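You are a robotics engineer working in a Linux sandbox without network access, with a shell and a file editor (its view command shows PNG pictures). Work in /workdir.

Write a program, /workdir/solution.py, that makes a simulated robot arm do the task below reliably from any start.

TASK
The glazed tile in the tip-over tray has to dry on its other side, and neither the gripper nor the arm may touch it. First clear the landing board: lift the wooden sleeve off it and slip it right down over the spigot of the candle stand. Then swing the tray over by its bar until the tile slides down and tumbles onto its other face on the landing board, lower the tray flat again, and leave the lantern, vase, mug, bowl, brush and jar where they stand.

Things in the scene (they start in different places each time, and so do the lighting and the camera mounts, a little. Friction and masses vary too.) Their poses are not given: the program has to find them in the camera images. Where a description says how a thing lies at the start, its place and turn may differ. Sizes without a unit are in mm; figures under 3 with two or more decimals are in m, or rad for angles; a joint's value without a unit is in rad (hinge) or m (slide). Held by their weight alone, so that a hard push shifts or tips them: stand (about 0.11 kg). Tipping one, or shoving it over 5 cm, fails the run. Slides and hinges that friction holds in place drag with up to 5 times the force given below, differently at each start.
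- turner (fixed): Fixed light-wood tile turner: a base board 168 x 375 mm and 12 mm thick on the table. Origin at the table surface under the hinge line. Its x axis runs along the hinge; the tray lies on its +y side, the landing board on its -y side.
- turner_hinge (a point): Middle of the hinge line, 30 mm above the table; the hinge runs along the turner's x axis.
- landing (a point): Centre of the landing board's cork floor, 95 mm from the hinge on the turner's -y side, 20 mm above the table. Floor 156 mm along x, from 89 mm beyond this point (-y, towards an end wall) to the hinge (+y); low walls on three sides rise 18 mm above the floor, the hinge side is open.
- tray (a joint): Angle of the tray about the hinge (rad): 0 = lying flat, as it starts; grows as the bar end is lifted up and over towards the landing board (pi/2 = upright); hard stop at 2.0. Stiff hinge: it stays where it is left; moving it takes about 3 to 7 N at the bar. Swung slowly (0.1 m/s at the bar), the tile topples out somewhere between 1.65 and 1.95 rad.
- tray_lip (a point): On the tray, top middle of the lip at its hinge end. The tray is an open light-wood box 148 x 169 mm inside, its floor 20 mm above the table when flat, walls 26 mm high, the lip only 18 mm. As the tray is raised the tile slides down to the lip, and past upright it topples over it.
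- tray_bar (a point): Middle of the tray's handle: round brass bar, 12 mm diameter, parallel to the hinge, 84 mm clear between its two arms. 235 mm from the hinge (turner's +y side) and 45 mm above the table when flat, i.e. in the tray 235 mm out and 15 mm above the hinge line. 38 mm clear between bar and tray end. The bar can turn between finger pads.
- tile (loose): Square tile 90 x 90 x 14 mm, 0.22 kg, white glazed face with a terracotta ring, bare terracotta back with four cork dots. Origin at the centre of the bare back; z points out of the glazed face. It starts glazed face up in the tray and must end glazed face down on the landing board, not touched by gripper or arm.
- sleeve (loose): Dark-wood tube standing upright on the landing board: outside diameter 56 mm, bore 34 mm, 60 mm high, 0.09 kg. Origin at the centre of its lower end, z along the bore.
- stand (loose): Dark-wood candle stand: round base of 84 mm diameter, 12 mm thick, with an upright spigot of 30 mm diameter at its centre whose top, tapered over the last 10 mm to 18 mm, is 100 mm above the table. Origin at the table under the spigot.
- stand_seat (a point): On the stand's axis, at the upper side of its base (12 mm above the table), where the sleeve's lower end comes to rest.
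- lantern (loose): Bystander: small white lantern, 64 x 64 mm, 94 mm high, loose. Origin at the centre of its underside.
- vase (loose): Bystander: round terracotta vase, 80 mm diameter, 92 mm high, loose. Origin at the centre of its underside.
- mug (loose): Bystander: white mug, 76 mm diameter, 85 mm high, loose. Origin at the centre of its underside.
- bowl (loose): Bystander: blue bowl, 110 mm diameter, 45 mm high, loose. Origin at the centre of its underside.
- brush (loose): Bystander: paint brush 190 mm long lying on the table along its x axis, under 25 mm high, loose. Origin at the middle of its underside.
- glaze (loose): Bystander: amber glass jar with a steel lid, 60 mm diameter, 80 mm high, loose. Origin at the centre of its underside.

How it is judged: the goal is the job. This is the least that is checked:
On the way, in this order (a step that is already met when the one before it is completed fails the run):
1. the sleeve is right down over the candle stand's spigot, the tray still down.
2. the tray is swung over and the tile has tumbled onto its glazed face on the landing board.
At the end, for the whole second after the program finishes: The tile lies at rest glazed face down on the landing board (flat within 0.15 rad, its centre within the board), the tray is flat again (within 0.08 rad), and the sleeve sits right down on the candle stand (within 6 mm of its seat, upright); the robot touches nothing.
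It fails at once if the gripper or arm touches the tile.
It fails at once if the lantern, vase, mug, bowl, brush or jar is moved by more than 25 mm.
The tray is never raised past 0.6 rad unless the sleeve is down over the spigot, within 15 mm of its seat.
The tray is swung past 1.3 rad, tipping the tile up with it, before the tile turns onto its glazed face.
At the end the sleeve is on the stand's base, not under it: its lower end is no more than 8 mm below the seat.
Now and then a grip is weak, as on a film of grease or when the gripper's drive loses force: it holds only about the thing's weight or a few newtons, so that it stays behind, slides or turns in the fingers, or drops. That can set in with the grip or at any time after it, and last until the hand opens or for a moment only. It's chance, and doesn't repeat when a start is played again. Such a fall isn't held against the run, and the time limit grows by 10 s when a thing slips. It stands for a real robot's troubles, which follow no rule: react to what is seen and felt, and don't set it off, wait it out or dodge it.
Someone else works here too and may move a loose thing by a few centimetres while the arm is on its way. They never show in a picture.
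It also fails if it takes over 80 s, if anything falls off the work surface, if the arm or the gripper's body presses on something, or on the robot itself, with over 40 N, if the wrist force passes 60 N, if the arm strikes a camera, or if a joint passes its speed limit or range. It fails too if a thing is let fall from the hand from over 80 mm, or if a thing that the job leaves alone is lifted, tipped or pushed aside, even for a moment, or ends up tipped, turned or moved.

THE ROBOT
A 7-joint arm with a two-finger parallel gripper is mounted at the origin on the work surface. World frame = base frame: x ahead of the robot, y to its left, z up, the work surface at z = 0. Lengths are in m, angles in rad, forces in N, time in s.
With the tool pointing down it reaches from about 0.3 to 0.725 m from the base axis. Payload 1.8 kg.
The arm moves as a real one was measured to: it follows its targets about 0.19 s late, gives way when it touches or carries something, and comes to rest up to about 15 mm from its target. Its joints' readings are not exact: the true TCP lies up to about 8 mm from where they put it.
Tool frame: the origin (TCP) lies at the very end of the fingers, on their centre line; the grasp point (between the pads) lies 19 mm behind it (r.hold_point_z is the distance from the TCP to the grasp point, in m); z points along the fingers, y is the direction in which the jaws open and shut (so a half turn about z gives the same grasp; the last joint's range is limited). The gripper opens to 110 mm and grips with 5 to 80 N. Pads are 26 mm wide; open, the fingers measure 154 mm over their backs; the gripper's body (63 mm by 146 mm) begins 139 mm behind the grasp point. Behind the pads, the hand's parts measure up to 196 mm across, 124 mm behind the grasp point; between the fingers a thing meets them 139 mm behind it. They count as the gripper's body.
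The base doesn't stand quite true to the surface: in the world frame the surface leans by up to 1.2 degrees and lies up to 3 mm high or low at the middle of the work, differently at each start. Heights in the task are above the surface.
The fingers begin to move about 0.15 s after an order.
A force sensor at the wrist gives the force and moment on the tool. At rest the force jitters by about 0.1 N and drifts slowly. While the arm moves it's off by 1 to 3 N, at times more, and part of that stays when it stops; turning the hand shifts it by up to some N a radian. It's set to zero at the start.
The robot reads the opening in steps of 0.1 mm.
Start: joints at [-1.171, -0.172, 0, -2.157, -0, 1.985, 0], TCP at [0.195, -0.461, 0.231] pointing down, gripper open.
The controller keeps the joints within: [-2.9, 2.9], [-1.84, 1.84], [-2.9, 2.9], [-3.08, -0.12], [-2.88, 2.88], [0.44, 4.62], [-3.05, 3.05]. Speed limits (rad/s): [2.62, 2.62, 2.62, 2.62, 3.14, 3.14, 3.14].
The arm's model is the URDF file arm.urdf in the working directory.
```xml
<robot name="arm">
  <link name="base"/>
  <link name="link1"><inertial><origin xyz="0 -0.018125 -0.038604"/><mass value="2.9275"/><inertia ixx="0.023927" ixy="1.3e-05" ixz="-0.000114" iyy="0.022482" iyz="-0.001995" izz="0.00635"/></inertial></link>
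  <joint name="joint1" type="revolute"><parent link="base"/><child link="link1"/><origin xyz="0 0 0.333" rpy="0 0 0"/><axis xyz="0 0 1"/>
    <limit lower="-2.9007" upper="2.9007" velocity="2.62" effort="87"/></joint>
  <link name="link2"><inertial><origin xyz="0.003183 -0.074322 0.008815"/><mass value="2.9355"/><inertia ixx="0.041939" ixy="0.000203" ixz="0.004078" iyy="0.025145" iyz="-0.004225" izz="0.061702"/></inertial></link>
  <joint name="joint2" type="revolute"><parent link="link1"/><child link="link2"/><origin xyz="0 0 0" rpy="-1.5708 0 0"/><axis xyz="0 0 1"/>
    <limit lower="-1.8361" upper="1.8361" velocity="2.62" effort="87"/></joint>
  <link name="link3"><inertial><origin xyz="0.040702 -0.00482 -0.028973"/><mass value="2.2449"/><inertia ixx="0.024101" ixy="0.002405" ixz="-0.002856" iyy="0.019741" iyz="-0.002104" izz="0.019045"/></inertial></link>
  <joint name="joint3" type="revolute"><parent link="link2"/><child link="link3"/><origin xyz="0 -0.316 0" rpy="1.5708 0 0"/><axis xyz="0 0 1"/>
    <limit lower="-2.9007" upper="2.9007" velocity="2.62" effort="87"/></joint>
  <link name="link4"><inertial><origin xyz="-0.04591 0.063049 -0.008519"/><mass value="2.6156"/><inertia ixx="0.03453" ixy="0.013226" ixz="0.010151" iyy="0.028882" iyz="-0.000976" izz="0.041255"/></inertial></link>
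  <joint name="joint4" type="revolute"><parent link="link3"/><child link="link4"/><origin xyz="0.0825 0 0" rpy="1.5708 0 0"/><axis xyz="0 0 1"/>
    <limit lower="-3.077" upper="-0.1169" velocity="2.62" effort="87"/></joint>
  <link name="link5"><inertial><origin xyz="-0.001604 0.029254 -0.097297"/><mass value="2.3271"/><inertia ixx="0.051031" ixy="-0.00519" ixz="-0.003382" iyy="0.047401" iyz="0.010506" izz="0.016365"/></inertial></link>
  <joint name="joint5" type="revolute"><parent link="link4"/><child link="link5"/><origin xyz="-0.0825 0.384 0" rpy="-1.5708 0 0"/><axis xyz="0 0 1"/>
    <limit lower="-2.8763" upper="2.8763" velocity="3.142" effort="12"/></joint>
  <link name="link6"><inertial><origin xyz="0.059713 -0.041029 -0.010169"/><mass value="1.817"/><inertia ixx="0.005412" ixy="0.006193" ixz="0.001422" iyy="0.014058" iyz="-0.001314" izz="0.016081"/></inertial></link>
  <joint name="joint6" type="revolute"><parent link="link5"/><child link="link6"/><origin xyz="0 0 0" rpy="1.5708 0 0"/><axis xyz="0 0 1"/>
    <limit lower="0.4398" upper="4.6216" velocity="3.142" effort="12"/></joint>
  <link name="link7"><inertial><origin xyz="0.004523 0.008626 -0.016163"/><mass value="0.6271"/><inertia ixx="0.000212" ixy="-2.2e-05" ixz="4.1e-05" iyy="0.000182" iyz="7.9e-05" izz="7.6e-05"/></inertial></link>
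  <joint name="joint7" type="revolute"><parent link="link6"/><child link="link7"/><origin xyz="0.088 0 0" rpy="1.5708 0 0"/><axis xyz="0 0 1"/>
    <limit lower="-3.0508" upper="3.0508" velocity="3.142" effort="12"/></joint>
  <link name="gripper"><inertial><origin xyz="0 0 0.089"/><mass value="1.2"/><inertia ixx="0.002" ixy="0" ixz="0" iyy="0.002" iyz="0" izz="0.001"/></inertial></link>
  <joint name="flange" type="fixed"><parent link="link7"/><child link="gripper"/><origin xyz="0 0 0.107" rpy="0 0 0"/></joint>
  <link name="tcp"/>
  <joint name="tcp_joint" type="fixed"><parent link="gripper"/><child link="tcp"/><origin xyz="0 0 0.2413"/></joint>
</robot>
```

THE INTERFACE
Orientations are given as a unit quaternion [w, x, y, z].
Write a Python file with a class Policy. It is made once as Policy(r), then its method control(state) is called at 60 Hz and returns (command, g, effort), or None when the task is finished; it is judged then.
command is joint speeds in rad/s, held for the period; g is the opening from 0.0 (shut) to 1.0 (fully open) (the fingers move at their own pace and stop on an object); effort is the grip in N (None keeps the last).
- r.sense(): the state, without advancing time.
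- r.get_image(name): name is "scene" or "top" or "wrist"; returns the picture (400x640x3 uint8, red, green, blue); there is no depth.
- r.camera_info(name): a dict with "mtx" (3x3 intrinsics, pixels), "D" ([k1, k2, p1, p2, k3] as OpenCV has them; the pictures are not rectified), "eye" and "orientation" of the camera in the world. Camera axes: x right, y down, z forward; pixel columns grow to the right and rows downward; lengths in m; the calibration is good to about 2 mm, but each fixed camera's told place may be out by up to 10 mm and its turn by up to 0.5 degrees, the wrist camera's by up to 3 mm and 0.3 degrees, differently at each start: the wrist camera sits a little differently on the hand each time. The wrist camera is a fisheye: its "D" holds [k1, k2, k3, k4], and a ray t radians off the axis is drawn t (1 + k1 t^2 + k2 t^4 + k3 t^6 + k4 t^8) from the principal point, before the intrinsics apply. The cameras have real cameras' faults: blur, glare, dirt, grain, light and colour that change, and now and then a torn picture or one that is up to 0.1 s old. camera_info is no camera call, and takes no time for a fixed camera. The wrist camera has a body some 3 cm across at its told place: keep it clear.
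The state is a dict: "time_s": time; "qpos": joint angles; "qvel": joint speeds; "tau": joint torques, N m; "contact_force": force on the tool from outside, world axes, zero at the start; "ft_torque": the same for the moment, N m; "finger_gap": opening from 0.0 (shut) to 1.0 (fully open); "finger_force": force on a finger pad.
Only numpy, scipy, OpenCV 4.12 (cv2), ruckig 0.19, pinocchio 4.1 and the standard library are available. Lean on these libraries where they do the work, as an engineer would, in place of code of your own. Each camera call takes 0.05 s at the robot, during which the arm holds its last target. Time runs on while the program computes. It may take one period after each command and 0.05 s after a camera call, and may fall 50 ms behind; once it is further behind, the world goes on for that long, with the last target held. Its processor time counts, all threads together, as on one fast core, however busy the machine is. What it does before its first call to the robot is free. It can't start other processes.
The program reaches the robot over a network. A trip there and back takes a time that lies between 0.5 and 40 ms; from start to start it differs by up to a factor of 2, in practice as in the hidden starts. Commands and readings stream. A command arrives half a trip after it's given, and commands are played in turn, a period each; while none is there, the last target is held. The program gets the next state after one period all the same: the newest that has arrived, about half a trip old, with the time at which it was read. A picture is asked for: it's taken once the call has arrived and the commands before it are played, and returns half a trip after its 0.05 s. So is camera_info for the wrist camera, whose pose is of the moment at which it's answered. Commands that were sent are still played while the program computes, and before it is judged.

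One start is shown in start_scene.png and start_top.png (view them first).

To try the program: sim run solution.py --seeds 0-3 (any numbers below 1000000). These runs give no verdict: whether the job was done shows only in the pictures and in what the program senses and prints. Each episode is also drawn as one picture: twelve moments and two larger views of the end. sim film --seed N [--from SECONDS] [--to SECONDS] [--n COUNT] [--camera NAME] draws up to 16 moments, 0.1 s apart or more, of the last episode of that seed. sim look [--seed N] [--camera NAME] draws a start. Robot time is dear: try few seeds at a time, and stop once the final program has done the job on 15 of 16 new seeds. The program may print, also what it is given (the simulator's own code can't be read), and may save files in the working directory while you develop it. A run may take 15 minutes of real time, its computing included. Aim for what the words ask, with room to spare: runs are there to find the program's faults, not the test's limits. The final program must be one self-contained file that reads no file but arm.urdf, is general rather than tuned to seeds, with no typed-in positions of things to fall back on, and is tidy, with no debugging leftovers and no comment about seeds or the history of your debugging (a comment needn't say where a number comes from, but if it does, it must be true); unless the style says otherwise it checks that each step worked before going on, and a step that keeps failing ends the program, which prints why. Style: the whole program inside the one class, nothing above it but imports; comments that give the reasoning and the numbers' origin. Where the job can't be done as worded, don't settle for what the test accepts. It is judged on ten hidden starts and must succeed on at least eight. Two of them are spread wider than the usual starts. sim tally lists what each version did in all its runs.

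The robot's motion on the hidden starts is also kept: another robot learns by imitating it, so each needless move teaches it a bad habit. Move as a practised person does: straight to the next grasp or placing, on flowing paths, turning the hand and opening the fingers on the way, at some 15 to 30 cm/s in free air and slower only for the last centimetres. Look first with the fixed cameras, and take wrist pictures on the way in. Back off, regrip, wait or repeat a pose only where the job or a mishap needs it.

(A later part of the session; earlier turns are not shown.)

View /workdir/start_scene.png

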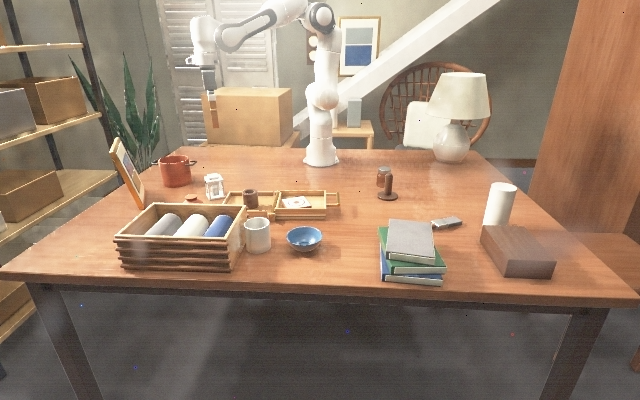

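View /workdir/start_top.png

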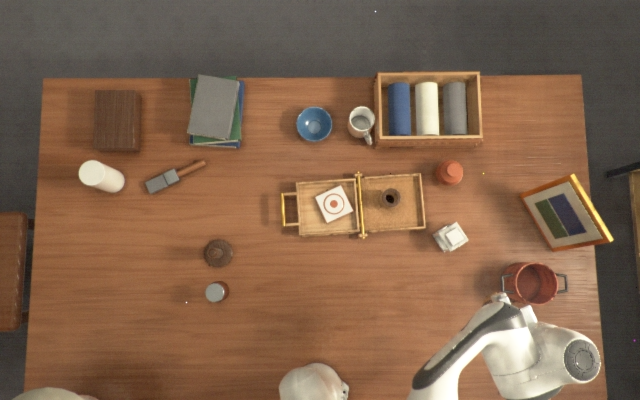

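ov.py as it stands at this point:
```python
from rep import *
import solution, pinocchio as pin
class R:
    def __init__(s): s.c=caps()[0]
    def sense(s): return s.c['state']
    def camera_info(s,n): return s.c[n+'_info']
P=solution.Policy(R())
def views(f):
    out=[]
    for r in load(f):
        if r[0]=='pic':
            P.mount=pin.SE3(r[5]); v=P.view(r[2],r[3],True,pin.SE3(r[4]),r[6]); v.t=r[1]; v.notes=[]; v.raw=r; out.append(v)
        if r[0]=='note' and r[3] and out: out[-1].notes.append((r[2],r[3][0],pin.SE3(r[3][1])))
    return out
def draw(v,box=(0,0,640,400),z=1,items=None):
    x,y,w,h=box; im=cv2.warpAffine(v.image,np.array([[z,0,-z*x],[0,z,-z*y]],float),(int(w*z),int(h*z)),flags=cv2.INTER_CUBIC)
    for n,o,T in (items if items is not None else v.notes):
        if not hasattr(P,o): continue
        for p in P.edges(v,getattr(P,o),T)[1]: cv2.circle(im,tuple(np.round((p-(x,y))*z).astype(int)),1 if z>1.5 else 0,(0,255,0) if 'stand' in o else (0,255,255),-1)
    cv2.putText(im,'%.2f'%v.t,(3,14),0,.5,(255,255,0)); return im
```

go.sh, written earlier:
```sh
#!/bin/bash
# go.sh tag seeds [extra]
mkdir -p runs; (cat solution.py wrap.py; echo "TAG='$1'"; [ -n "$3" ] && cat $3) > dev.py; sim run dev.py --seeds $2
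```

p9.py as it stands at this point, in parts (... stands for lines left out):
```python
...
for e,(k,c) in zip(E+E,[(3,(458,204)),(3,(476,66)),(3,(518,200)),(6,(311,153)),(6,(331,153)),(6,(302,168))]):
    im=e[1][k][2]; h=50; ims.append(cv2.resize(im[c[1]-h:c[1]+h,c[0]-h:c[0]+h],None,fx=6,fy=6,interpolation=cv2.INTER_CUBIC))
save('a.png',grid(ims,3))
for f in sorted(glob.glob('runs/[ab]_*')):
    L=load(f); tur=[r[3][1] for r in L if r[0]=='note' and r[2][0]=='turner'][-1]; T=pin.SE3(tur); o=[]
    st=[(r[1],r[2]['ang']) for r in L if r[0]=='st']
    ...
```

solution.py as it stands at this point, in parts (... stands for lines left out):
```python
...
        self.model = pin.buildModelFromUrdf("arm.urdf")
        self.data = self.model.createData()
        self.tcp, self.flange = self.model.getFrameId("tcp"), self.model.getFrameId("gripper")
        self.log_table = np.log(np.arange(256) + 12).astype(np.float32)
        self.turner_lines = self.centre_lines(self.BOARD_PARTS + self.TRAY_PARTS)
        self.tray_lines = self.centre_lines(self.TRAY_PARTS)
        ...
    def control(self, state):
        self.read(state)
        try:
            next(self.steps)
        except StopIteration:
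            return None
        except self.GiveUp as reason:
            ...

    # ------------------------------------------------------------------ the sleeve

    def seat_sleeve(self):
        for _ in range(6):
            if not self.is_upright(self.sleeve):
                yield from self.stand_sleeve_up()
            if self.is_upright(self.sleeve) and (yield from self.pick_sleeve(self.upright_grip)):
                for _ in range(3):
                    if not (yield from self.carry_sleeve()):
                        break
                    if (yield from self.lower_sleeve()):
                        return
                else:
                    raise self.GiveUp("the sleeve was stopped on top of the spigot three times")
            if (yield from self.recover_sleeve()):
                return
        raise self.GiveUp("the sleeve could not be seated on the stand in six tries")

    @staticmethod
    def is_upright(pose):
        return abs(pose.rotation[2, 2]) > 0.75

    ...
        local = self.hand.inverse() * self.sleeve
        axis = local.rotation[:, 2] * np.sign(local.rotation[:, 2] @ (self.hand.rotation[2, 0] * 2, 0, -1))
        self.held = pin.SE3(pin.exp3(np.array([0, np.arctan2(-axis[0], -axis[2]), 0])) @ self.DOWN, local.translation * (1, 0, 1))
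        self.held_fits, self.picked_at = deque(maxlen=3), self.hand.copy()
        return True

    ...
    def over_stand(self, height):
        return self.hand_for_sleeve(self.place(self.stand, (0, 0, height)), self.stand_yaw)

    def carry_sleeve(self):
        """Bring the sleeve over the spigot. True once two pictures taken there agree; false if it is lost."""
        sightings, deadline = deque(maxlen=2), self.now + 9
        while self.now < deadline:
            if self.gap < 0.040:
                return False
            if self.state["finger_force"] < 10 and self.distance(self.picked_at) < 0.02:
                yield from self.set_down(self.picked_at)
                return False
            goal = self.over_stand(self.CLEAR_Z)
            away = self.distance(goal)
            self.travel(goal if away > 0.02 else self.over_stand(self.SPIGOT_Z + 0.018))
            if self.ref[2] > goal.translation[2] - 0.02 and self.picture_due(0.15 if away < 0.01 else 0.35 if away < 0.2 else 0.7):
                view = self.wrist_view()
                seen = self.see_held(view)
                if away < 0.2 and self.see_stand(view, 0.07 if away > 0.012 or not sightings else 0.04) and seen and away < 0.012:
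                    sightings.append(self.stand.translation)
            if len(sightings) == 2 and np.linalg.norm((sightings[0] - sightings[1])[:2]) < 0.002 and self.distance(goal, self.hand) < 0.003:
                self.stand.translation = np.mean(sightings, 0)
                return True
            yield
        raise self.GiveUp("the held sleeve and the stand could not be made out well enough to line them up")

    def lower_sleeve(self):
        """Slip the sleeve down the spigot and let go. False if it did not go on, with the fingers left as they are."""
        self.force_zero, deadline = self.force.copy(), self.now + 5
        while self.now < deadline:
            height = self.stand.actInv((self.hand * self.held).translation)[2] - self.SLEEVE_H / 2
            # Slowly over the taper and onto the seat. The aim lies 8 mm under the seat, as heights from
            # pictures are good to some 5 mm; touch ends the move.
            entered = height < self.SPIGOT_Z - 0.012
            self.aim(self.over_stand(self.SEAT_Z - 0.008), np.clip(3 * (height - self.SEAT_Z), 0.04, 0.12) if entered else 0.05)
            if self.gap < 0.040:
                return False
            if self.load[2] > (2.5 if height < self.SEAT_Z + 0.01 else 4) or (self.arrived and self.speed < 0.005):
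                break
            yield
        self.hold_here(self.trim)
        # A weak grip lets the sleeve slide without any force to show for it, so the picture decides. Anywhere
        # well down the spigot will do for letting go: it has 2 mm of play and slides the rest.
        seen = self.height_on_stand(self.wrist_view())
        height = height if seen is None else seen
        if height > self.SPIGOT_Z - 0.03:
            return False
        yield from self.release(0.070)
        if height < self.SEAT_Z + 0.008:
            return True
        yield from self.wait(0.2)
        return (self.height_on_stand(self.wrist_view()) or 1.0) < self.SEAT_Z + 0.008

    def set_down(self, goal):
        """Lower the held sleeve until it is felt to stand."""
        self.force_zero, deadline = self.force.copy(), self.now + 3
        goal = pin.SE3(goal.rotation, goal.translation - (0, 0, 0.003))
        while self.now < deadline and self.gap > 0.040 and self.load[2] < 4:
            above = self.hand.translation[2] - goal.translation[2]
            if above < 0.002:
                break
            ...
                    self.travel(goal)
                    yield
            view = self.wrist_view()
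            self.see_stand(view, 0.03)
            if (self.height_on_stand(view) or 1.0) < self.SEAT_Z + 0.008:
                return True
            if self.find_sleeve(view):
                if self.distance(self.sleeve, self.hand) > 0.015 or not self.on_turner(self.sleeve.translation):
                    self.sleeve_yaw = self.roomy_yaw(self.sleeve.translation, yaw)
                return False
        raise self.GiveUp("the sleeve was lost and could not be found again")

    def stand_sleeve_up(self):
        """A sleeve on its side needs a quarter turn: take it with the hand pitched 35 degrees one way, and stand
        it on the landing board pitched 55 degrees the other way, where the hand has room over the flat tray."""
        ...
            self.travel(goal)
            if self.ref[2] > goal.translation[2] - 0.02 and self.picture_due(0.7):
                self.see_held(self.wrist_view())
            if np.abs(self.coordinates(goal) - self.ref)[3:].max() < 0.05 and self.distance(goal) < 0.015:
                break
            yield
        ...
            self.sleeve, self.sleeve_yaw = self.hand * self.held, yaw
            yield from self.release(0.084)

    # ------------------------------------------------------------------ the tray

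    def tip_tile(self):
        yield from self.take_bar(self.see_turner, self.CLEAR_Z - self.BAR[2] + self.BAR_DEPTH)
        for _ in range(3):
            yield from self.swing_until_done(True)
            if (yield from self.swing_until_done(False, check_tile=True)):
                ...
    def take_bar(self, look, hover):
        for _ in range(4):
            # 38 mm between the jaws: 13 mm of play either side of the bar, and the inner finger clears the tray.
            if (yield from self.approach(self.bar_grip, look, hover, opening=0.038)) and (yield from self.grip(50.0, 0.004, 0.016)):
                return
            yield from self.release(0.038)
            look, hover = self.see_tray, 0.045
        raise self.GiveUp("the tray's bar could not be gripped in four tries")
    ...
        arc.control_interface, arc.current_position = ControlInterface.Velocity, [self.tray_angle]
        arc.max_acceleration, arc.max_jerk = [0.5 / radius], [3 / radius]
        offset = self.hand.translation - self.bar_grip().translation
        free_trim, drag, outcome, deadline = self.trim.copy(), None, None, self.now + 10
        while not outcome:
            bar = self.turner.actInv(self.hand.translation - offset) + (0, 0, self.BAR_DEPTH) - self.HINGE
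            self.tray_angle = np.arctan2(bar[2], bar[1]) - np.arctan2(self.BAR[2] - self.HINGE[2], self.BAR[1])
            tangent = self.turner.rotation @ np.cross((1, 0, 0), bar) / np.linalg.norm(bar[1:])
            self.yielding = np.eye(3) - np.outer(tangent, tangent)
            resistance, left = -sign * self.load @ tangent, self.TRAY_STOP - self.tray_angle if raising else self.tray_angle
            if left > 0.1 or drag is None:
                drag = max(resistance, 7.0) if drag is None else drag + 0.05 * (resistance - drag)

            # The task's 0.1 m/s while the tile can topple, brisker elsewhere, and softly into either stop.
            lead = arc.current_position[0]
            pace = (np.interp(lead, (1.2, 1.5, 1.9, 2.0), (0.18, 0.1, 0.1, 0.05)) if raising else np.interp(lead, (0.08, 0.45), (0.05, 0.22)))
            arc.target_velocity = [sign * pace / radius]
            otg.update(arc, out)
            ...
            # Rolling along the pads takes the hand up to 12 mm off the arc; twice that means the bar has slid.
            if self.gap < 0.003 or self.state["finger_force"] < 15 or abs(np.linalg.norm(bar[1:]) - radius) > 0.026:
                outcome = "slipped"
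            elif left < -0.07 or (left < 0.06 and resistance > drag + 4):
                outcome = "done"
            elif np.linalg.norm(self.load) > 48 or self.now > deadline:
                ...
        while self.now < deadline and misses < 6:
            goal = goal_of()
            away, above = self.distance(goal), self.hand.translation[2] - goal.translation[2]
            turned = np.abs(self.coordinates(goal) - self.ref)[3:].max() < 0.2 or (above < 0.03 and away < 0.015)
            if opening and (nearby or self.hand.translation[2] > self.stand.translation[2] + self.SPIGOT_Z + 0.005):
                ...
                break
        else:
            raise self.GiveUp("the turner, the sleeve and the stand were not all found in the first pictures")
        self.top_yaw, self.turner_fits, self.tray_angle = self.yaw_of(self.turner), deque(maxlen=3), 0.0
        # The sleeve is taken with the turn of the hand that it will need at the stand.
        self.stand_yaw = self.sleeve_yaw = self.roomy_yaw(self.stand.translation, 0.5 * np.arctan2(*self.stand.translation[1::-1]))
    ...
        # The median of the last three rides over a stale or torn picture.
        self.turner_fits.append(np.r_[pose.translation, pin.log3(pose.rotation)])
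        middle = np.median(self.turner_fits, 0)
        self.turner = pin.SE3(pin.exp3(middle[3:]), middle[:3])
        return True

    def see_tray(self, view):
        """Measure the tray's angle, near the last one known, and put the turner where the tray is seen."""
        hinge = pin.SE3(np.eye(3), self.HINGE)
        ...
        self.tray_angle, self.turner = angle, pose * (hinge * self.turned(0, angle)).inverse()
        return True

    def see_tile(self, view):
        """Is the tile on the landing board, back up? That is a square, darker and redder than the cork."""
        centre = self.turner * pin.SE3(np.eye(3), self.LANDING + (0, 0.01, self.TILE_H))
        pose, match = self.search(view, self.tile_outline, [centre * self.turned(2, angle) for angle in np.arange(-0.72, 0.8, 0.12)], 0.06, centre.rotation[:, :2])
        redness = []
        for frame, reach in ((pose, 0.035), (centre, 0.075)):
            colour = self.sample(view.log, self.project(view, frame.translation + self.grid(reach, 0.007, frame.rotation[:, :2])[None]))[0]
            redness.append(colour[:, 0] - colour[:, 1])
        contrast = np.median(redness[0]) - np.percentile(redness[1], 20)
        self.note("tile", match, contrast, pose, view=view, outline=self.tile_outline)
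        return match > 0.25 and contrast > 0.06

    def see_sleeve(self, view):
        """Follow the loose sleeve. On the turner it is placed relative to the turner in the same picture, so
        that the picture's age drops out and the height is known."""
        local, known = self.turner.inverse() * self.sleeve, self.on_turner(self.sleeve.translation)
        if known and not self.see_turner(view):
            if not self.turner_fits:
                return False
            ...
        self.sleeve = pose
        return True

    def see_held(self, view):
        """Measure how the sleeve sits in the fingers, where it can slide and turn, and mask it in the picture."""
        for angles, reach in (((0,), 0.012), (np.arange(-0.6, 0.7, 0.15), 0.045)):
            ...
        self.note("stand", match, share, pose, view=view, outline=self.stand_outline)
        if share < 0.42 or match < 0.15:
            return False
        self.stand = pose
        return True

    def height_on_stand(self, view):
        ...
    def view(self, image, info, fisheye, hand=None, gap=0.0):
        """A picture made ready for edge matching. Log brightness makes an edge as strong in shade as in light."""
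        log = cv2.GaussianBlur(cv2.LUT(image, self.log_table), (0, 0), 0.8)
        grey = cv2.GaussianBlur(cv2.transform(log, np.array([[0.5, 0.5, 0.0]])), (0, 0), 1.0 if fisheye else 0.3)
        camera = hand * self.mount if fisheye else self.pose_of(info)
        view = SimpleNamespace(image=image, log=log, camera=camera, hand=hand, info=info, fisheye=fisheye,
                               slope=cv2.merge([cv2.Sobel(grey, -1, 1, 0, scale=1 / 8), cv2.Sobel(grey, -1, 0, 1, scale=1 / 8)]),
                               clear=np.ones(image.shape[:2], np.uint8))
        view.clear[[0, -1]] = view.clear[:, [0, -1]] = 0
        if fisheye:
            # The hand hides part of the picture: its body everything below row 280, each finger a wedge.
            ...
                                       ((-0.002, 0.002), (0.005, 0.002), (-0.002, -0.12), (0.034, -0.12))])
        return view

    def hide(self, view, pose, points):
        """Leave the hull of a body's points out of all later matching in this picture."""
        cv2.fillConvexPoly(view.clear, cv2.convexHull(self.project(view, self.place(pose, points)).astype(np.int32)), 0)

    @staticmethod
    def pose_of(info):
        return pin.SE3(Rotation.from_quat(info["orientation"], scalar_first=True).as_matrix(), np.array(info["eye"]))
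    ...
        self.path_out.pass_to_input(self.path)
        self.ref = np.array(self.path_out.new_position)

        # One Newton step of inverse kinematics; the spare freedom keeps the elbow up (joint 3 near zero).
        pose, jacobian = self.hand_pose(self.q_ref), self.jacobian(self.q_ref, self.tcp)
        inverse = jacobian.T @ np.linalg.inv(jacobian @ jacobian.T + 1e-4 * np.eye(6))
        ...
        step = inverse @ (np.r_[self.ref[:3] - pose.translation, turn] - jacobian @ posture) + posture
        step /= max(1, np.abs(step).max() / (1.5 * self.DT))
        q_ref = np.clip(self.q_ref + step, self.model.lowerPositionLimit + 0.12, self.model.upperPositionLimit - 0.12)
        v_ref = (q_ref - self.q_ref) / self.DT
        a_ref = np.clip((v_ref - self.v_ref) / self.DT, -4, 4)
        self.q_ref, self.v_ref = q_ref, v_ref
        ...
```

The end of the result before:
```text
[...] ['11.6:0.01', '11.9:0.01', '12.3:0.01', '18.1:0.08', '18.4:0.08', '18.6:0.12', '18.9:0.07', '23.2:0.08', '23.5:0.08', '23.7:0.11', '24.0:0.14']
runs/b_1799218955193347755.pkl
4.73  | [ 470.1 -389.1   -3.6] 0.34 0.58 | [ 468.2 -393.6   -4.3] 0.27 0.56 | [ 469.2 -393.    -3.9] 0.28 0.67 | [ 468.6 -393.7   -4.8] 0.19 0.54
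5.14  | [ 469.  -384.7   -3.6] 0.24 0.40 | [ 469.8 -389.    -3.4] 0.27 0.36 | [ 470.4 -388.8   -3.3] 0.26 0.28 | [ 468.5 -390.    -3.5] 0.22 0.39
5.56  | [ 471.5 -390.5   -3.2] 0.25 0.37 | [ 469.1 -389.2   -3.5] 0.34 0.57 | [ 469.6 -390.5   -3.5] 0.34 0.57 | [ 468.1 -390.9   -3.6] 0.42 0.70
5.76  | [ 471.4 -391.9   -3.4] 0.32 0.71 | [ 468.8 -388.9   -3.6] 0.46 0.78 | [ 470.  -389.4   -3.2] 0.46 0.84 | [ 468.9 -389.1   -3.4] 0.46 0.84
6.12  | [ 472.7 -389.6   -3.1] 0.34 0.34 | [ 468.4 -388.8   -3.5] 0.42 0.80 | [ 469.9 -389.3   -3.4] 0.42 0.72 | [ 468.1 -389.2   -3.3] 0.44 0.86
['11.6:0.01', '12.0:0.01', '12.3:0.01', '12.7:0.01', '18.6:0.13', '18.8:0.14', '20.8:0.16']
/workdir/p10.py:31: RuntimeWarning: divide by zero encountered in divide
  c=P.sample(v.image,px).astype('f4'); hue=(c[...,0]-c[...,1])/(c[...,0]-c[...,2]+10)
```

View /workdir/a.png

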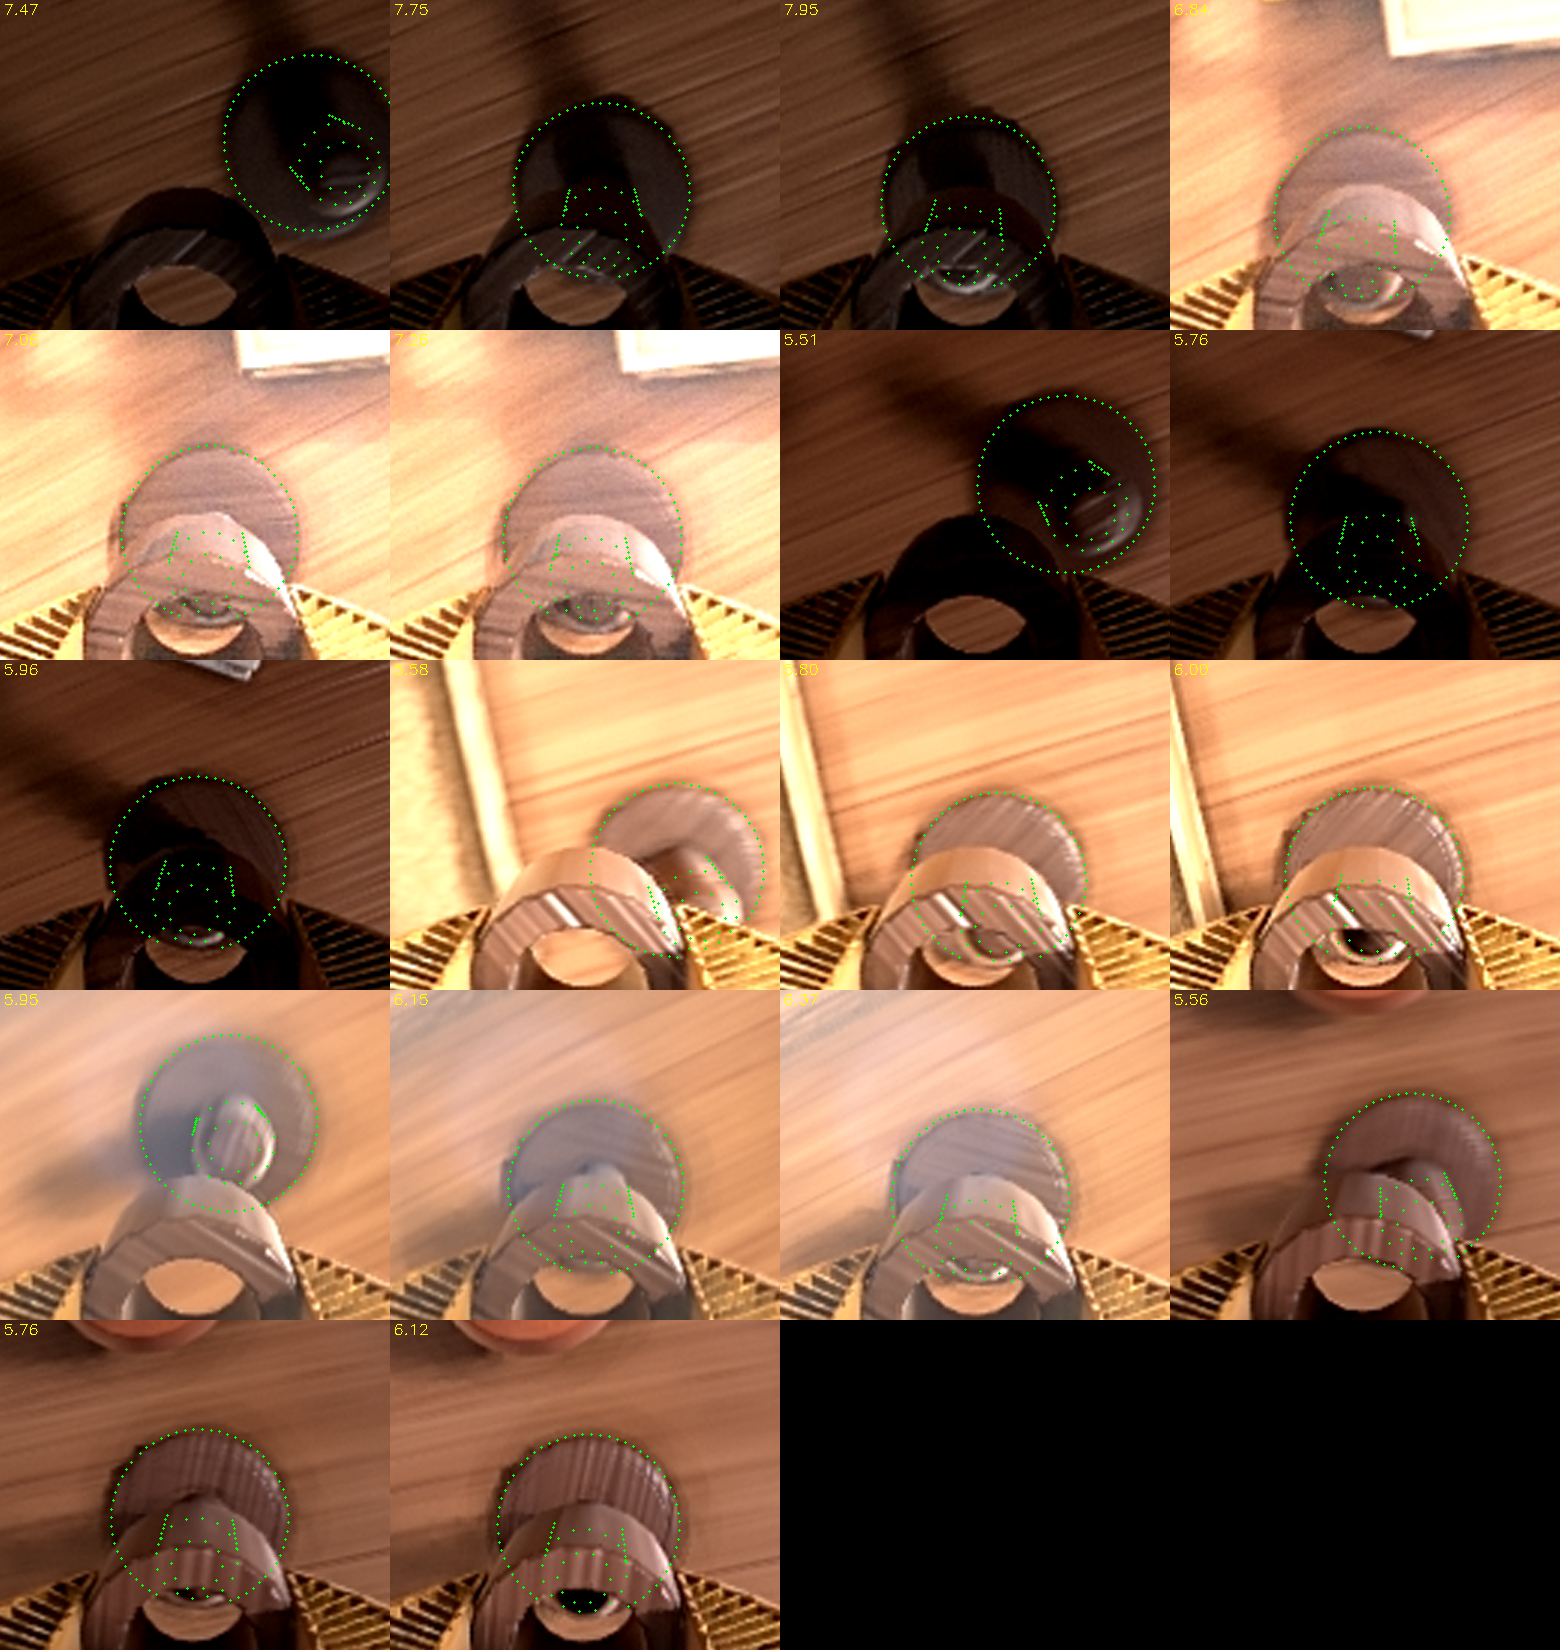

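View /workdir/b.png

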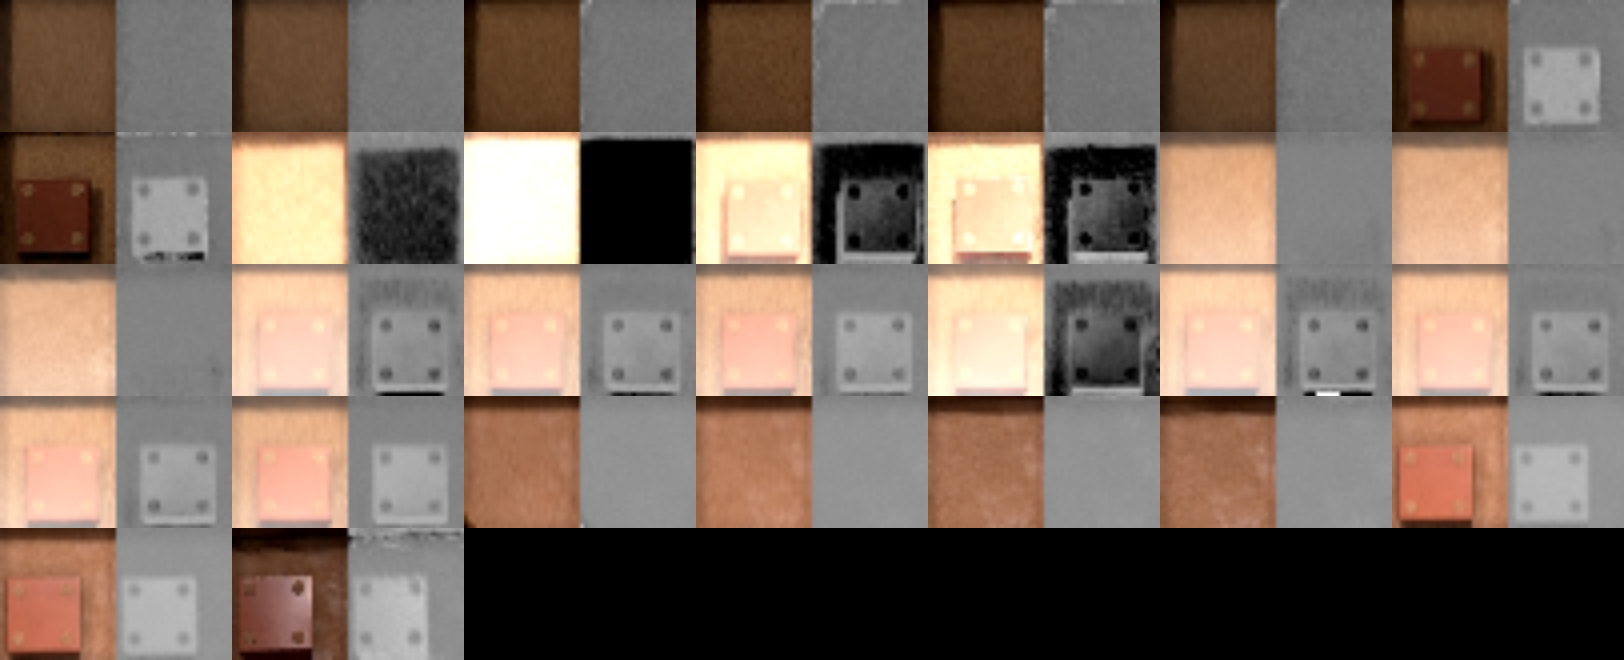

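```bash
cd /workdir; cat > ed.py <<'E'
def sub(s,a,b,new):
    i=s.index(a); j=s.index(b,i); return s[:i]+new+s[j:]
def rep(s,a,b):
    assert s.count(a)==1,(s.count(a),a); return s.replace(a,b)
E
python - <<'E'
from ed import *
s=open('solution.py').read()
s=sub(s,"    def seat_sleeve","    @staticmethod\n    def is_upright",'''    def seat_sleeve(self):
        for _ in range(6):
            standing = self.is_upright(self.sleeve) or (yield from self.pick_lying()) and (yield from self.stand_on_landing())
            if standing and (yield from self.pick_sleeve(self.upright_grip)):
                for _ in range(3):
                    if not (yield from self.carry_sleeve()):
                        break
                    if (yield from self.lower_sleeve()):
                        return
                else:
                    raise self.GiveUp("the sleeve was stopped on top of the spigot three times")
            if (yield from self.recover_sleeve()):
                return
        raise self.GiveUp("the sleeve could not be seated on the stand in six tries")

''')
s=rep(s,"self.held_fits, self.picked_at = deque(maxlen=3), self.hand.copy()","self.held_fits, self.picked_at = 0, self.hand.copy()")
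s=sub(s,"    def carry_sleeve","    def set_down",'''    def carry_sleeve(self):
        """Bring the sleeve over the spigot. True once two pictures taken there agree; false if it was lost, or
        had to be put down for a fresh grip."""
        sightings, deadline = deque(maxlen=2), self.now + 9
        while self.now < deadline:
            if self.gap < 0.040:
                return False
            if self.state["finger_force"] < 10 and self.distance(self.picked_at) < 0.02:
                yield from self.set_down(self.picked_at)
                return False
            if abs(self.held.rotation[0, 2]) > 0.2:
                # It has turned further than the hand can make up for at every place the stand may be.
                yield from self.stand_on_landing()
                return False
            goal = self.over_stand(self.CLEAR_Z)
            away = self.distance(goal)
            self.travel(goal if away > 0.02 else self.over_stand(self.SPIGOT_Z + 0.018))
            if self.ref[2] > goal.translation[2] - 0.02 and self.picture_due(0.15 if away < 0.01 else 0.35 if away < 0.2 else 0.7):
                view = self.wrist_view()
                self.see_held(view, refine=away > 0.06)
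                if away < 0.2 and self.see_stand(view, from_side=away > 0.08) and away < 0.012:
                    sightings.append(self.stand.translation.copy())
            if len(sightings) == 2 and np.linalg.norm((sightings[0] - sightings[1])[:2]) < 0.0025 and self.distance(goal, self.hand) < 0.003:
                self.stand.translation = np.mean(sightings, 0)
                return True
            yield
        raise self.GiveUp("the stand could not be made out well enough to line the sleeve up with it")

    def lower_sleeve(self):
        """Slip the sleeve down the spigot and let go. False if it did not go on; the fingers then stay shut."""
        self.force_zero, entered, deadline = self.force.copy(), False, self.now + 6
        while self.now < deadline:
            height = self.stand.actInv((self.hand * self.held).translation)[2] - self.SLEEVE_H / 2
            # Slowly over the taper and onto the seat. The aim lies 10 mm under the seat, as heights from
            # pictures are only good to some 5 mm; touch ends the move.
            speed = np.clip(3 * (height - self.SEAT_Z), 0.04, 0.13) if height < self.SPIGOT_Z - 0.01 else 0.05
            self.aim(self.over_stand(self.SEAT_Z - 0.01), speed)
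            if not entered and height < self.SPIGOT_Z - 0.025:
                # In a weak grip a sleeve that is stopped slides up the pads with no force to show for it.
                before = self.held.copy()
                self.see_held(self.wrist_view())
                entered = before.translation[2] - self.held.translation[2] < 0.012
                if not entered:
                    break
            if self.gap < 0.040 or self.load[2] > (2.5 if height < self.SEAT_Z + 0.01 else 4) or (self.arrived and self.speed < 0.005):
                break
            yield
        self.hold_here(self.trim)
        # Once on the spigot it has 2 mm of play and falls the rest if it slips; but a sleeve that is still
        # held and felt to stop short has jammed.
        if not entered or (self.gap > 0.040 and height > self.SEAT_Z + 0.012):
            return False
        yield from self.release(0.070)
        return True

''')
s=rep(s,'''            self.see_stand(view, 0.03)
            if (self.height_on_stand(view) or 1.0) < self.SEAT_Z + 0.008:
                return True
''','''            if self.see_seated(view):
                return True
''')
s=sub(s,"    def stand_sleeve_up","    # ------------------------------------------------------------------ the tray",'''    def pick_lying(self):
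        """A sleeve on its side needs a quarter turn, so take it with the hand pitched 35 degrees, leaving 55 the
        other way for standing it up. The hand leans towards the robot when far out, and away when close in."""
        pitch = np.radians(-35 if np.linalg.norm(self.sleeve.translation[:2]) > 0.45 else 35)
        first = self.nearest_half_turn(np.arctan2(*self.sleeve.rotation[1::-1, 2]), np.arctan2(*self.sleeve.translation[1::-1]))

        def lying_grip():
            yaw = self.nearest_half_turn(np.arctan2(*self.sleeve.rotation[1::-1, 2]), first)
            # The tips only 12 mm past the sleeve's axis, so that their lower corner stays 11 mm off the table.
            return self.clear_of_turner(self.hand_at(self.sleeve.translation, yaw, pitch) * pin.SE3(np.eye(3), np.array([0, 0, 0.012])))

        return (yield from self.pick_sleeve(lying_grip))

    def stand_on_landing(self):
        """Stand a sleeve that is held askew on the landing board, where the pitched hand has room over the tray."""
        yaw = self.yaw_of(self.turner) - np.sign(self.held.rotation[0, 2]) * np.pi / 2
        foot, deadline = self.place(self.turner, self.LANDING), self.now + 8
        while self.now < deadline:
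            if self.gap < 0.040:
                return False
            goal = self.hand_for_sleeve(foot + (0, 0, self.CLEAR_Z - self.FLOOR_Z), yaw)
            self.travel(goal)
            if self.ref[2] > goal.translation[2] - 0.02 and self.picture_due(0.7):
                self.see_held(self.wrist_view(), refine=True)
            if self.turn_left(goal) < 0.05 and self.distance(goal) < 0.015:
                break
            yield
        yield from self.set_down(self.hand_for_sleeve(foot, yaw))
        if self.gap < 0.040:
            return False
        self.sleeve, self.sleeve_yaw = self.hand * self.held, yaw
        yield from self.release(0.084)
        return True

''')
s=s.replace("np.abs(self.coordinates(goal) - self.ref)[3:].max()","self.turn_left(goal)")
s=rep(s,"    def aim(",'''    def turn_left(self, goal):
        return np.abs(self.coordinates(goal) - self.ref)[3:].max()

    def aim(''')
s=rep(s,'''(yield from self.grip(50.0, 0.004, 0.016)):
''','''(yield from self.grip(50.0, 0.004, 0.016)):
                self.bar_offset = self.hand.translation - self.bar_grip().translation
''')
s=rep(s,"self.hand.translation - offset) + (0, 0, self.BAR_DEPTH)","self.hand.translation - self.bar_offset) + (0, 0, self.BAR_DEPTH)")
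s=rep(s,'''            if left > 0.1 or drag is None:
                drag = max(resistance, 7.0) if drag is None else drag + 0.05 * (resistance - drag)
''','''            if left > 0.2:
                self.drag += 0.05 * (resistance - self.drag)
''')
s=rep(s,"free_trim, drag, outcome, deadline = self.trim.copy(), None, None, self.now + 10","free_trim, outcome, deadline = self.trim.copy(), None, self.now + 10")
s=rep(s,"(left < 0.06 and resistance > drag + 4)","(left < 0.1 and resistance > self.drag + (4 if left < 0.06 else 8))")
s=rep(s,"np.interp(lead, (0.08, 0.45), (0.05, 0.22))","np.interp(lead, (0.1, 0.5), (0.05, 0.22))")
s=rep(s,"    def tip_tile(self):\n","    def tip_tile(self):\n        self.drag = 7.0   # N at the bar: the description's figure until the hinge has been felt\n")
s=sub(s,"    def see_tile","    def see_sleeve",'''    def see_tile(self, view):
        """Is the tile on the landing board, back up? In hue, which shade and glare change least, it is a red
        square with four cork dots; their size and spacing were read off pictures."""
        x, y = np.meshgrid(np.arange(-0.1, 0.1, 0.004), np.arange(-0.21, 0.02, 0.004))
        points = self.place(self.turner, np.stack([x, y, 0 * x + self.FLOOR_Z + self.TILE_H], -1))
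        red, green, blue = cv2.split(self.sample(view.image, self.project(view, points)).astype(np.float32))
        hue = np.clip((red - green) / (np.abs(red - blue) + 10), 0, 1)
        line, scores = np.arange(-0.052, 0.053, 0.004), []
        for angle in np.radians(np.arange(0, 90, 7.5)):
            u, v = np.abs(np.stack(np.meshgrid(line, line), -1) @ pin.exp3(np.array([0, 0, angle]))[:2, :2]).T
            drawing = ((np.maximum(u, v) < 0.045) & (np.hypot(u - 0.029, v - 0.029) > 0.008)).astype(np.float32)
            drawing = cv2.GaussianBlur(drawing, (0, 0), 0.7)
            scores.append(cv2.matchTemplate(hue, drawing, cv2.TM_CCOEFF_NORMED).max())
        self.note("tile", max(scores))
        return max(scores) > 0.45

''')
s=sub(s,"    def see_held","    def note",'''    def see_held(self, view, refine=False):
        """Check how the sleeve sits in the fingers, where it can slide and turn, and mask it in the picture.

        With the stand behind it, dark on dark, a fit is poorer than what is already known. So only the first
        two against a clear background refine it; after those, a new pose must fit clearly better than the old.
        """
        known = view.hand * self.held
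        _, kept = self.fit(view, self.sleeve_outline, known, (5e-4, 5e-4, 5e-4, 1e-3, 3e-3, 1e-4), (1.5,))
        refine = refine and self.held_fits < 2
        for angles, reach in (((0,), 0.012), (np.arange(-0.6, 0.7, 0.15), 0.045)):
            pose, match = self.search(view, self.sleeve_outline, [known * self.turned(1, angle) for angle in angles], reach, view.hand.rotation[:, [0, 2]])
            pose, share = self.fit(view, self.sleeve_outline, pose, (0.005, 0.003, 0.003, 0.002, 0.04, 1e-4))
            self.note("held", kept, match, share, view.hand.inverse() * pose * pin.SE3(self.DOWN, np.zeros(3)), view=view, outline=self.sleeve_outline, pose=pose)
            if match > 0.18 and share > max(0.6, kept + (-0.05 if refine else 0.2)):
                self.held, self.held_fits = view.hand.inverse() * pose, self.held_fits + 1 if refine else 0
                break
            if kept > 0.45:
                break
        self.hide(view, view.hand * self.held, np.vstack([self.ring(self.SLEEVE_R + 0.003, z, 16)[:, :3] for z in (-0.03, 0.03)]))

    def see_stand(self, view, from_side):
        """Follow the stand. Only a view from the side, with the spigot in it, may change its height."""
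        view = self.without_shadows(view)
        guess = pin.SE3(self.turner.rotation, self.stand.translation)
        pose, match = self.search(view, self.stand_outline, [guess], 0.075, guess.rotation[:, :2])
        pose, share = self.fit(view, self.stand_outline, pose, (0.005, 0.005, 0.002 if from_side else 2e-4, 1e-3, 1e-3, 1e-4), (3, 2, 1.5))
        self.note("stand", match, share, pose, view=view, outline=self.stand_outline)
        if share < 0.4 or match < 0.2:
            return False
        self.stand = pose
        return True

    def see_seated(self, view):
        """Has a dropped sleeve fallen down the spigot by itself?"""
        seat = self.stand * pin.SE3(np.eye(3), np.array([0, 0, self.SEAT_Z + self.SLEEVE_H / 2]))
        pose, match = self.search(view, self.sleeve_outline, [seat], 0.012, seat.rotation[:, :2])
        pose, share = self.fit(view, self.sleeve_outline, pose, (0.003, 0.003, 0.002, 0.005, 0.005, 1e-4))
        self.note("seat", match, share, self.stand.inverse() * pose, view=view, outline=self.sleeve_outline, pose=pose)
        return share > 0.6 and match > 0.15

''')
# the stand's height starts on the table plane
s=rep(s,'''        self.turner = pin.SE3(pin.exp3(middle[3:]), middle[:3])
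''','''        self.turner = pin.SE3(pin.exp3(middle[3:]), middle[:3])
        if not self.stand_seen:
            self.stand = self.turner * pin.SE3(np.eye(3), self.turner.actInv(self.stand.translation) * (1, 1, 0))
''')
s=rep(s,"        self.stand = pose\n        return True","        self.stand, self.stand_seen = pose, True\n        return True")
s=rep(s,"        self.top_yaw, self.turner_fits, self.tray_angle = self.yaw_of(self.turner), deque(maxlen=3), 0.0","        self.turner_fits, self.stand_seen, self.tray_angle = deque(maxlen=3), False, 0.0")
s=sub(s,"        grey = cv2.GaussianBlur(cv2.transform","        view.clear[[0, -1]]",'''        view = SimpleNamespace(image=image, log=log, slope=self.slope_of(cv2.transform(log, np.array([[0.5, 0.5, 0]])), fisheye),
                               camera=hand * self.mount if fisheye else self.pose_of(info), hand=hand, info=info,
                               fisheye=fisheye, clear=np.ones(image.shape[:2], np.uint8))
''')
s=rep(s,"    def hide(self",'''    @staticmethod
    def slope_of(grey, smooth):
        grey = cv2.GaussianBlur(grey, (0, 0), 1.0) if smooth else grey
        return cv2.merge([cv2.Sobel(grey, -1, 1, 0, scale=1 / 8), cv2.Sobel(grey, -1, 0, 1, scale=1 / 8)])

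    def without_shadows(self, view):
        """The stand sits in a rim of shadow some 3 mm wide that passes for its edge. Shadow dims red and blue
        alike, while the dark wood mostly lacks the table's red: red less 0.6 of blue keeps the true edge."""
        grey = cv2.transform(view.log, np.array([[1, 0, -0.6]]))
        return SimpleNamespace(**{**vars(view), "log": cv2.merge([grey, grey]), "slope": self.slope_of(grey, True)})

    def hide(self''')
s=sub(s,"    @staticmethod\n    def tile_outline","    def edges","")
s=sub(s,"        # One Newton step","        v_ref = (q_ref",'''        # One step of inverse kinematics, with the spare freedom keeping the elbow up (joint 3 near zero). A joint
        # at its limit is left out, and the damping grows with the error, so a goal out of reach does no harm.
        pose, jacobian = self.hand_pose(self.q_ref), self.jacobian(self.q_ref, self.tcp)
        turn = pin.log3(pin.rpy.rpyToMatrix(self.ref[:2:-1]) @ self.DOWN @ pose.rotation.T)
        way, posture = np.r_[self.ref[:3] - pose.translation, turn], -0.01 * self.q_ref * (0, 0, 1, 0, 0, 0, 0)
        free = np.ones(7, bool)
        for _ in range(2):
            usable = jacobian * free
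            inverse = usable.T @ np.linalg.inv(usable @ usable.T + (1e-4 + 2 * way @ way) * np.diag([1, 1, 1, 10, 10, 10]))
            step = inverse @ (way - usable @ posture) + posture * free
            q_ref = self.q_ref + step / max(1, np.abs(step).max() / (1.5 * self.DT))
            free &= (self.lowest < q_ref) & (q_ref < self.highest)
        q_ref = np.clip(q_ref, self.lowest, self.highest)
''')
s=rep(s,'''        self.log_table =''','''        self.lowest, self.highest = self.model.lowerPositionLimit + 0.12, self.model.upperPositionLimit - 0.12
        self.highest[3] = -0.7   # the elbow is straight, and singular, at about -0.47
        self.log_table =''')
s=rep(s,'''            next(self.steps)
''','''            if np.linalg.norm(self.hand.translation - self.ref[:3]) > 0.12:
                raise self.GiveUp("the hand is held up, far off its path")
            next(self.steps)
''')
open('solution.py','w').write(s)
E
cat > p11.py <<'E'
from ov import *
P.note=lambda *a,**k:o.append('%.1f:%.2f'%(v.t,a[1]))
for f in sorted(glob.glob('runs/[ab]_*')):
    L=load(f);P.turner=pin.SE3([r[3][1] for r in L if r[0]=='note' and r[2][0]=='turner'][-1]);o=[]
    for v in views(f):
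        if 11<v.t<26:P.see_tile(v)
    print(o)
E
python p11.py;  ./go.sh c 2-5
```

```text
['13.7:0.52', '14.0:0.50', '14.4:0.46', '14.7:0.44', '15.1:0.42', '16.7:0.50', '18.2:0.46', '19.8:0.37', '20.3:0.32', '21.8:0.92', '24.9:0.83']
['11.1:0.31', '11.5:0.39', '13.0:0.38', '14.6:0.31', '16.2:0.37', '16.7:0.34', '18.3:0.55', '21.3:0.59']
['12.5:0.41', '13.4:0.53', '13.6:0.45', '13.8:0.37', '16.4:0.36']
['11.1:0.47']
['11.2:0.45', '11.6:0.47', '11.9:0.49', '12.3:0.51', '18.1:0.57', '18.4:0.61', '18.6:0.73', '18.9:0.49', '23.2:0.56', '23.5:0.60', '23.7:0.71', '24.0:0.81']
['11.6:0.51', '12.0:0.49', '12.3:0.49', '12.7:0.49', '18.6:0.95', '18.8:0.96', '20.8:0.77']
seed 2: ran (21.78 s, 0.21 s of it while the program computed)
  peaks (forces smoothed over 0.04 s; joint_speed as a share of its limit): {'wrist_N': 15.55, 'joint_speed': 0.37}; upsets: ['stand was moved 19 mm at 5.3 s']
  printed:
    runs/c_1799219370232099994.pkl
seed 3: ran (21.81 s, 0.27 s of it while the program computed)
  peaks (forces smoothed over 0.04 s; joint_speed as a share of its limit): {'wrist_N': 17.26, 'joint_speed': 0.22}; upsets: ['stand was moved 25 mm at 1.2 s']
  printed:
    runs/c_1799219369791470207.pkl
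seed 4: ran (21.56 s, 0.18 s of it while the program computed)
  peaks (forces smoothed over 0.04 s; joint_speed as a share of its limit): {'wrist_N': 14.44, 'joint_speed': 0.19}
  printed:
    runs/c_1799219371001438480.pkl
seed 5: ran (22.19 s, 0.26 s of it while the program computed)
  peaks (forces smoothed over 0.04 s; joint_speed as a share of its limit): {'wrist_N': 19.96, 'joint_speed': 0.31}
  printed:
    runs/c_1799219369377772553.pkl
seed 2 drawn, picture: /workdir/pics/film_31_2.png
seed 3 drawn, picture: /workdir/pics/film_31_3.png
seed 4 drawn, picture: /workdir/pics/film_31_4.png
seed 5 drawn, picture: /workdir/pics/film_31_5.png
4 run
```

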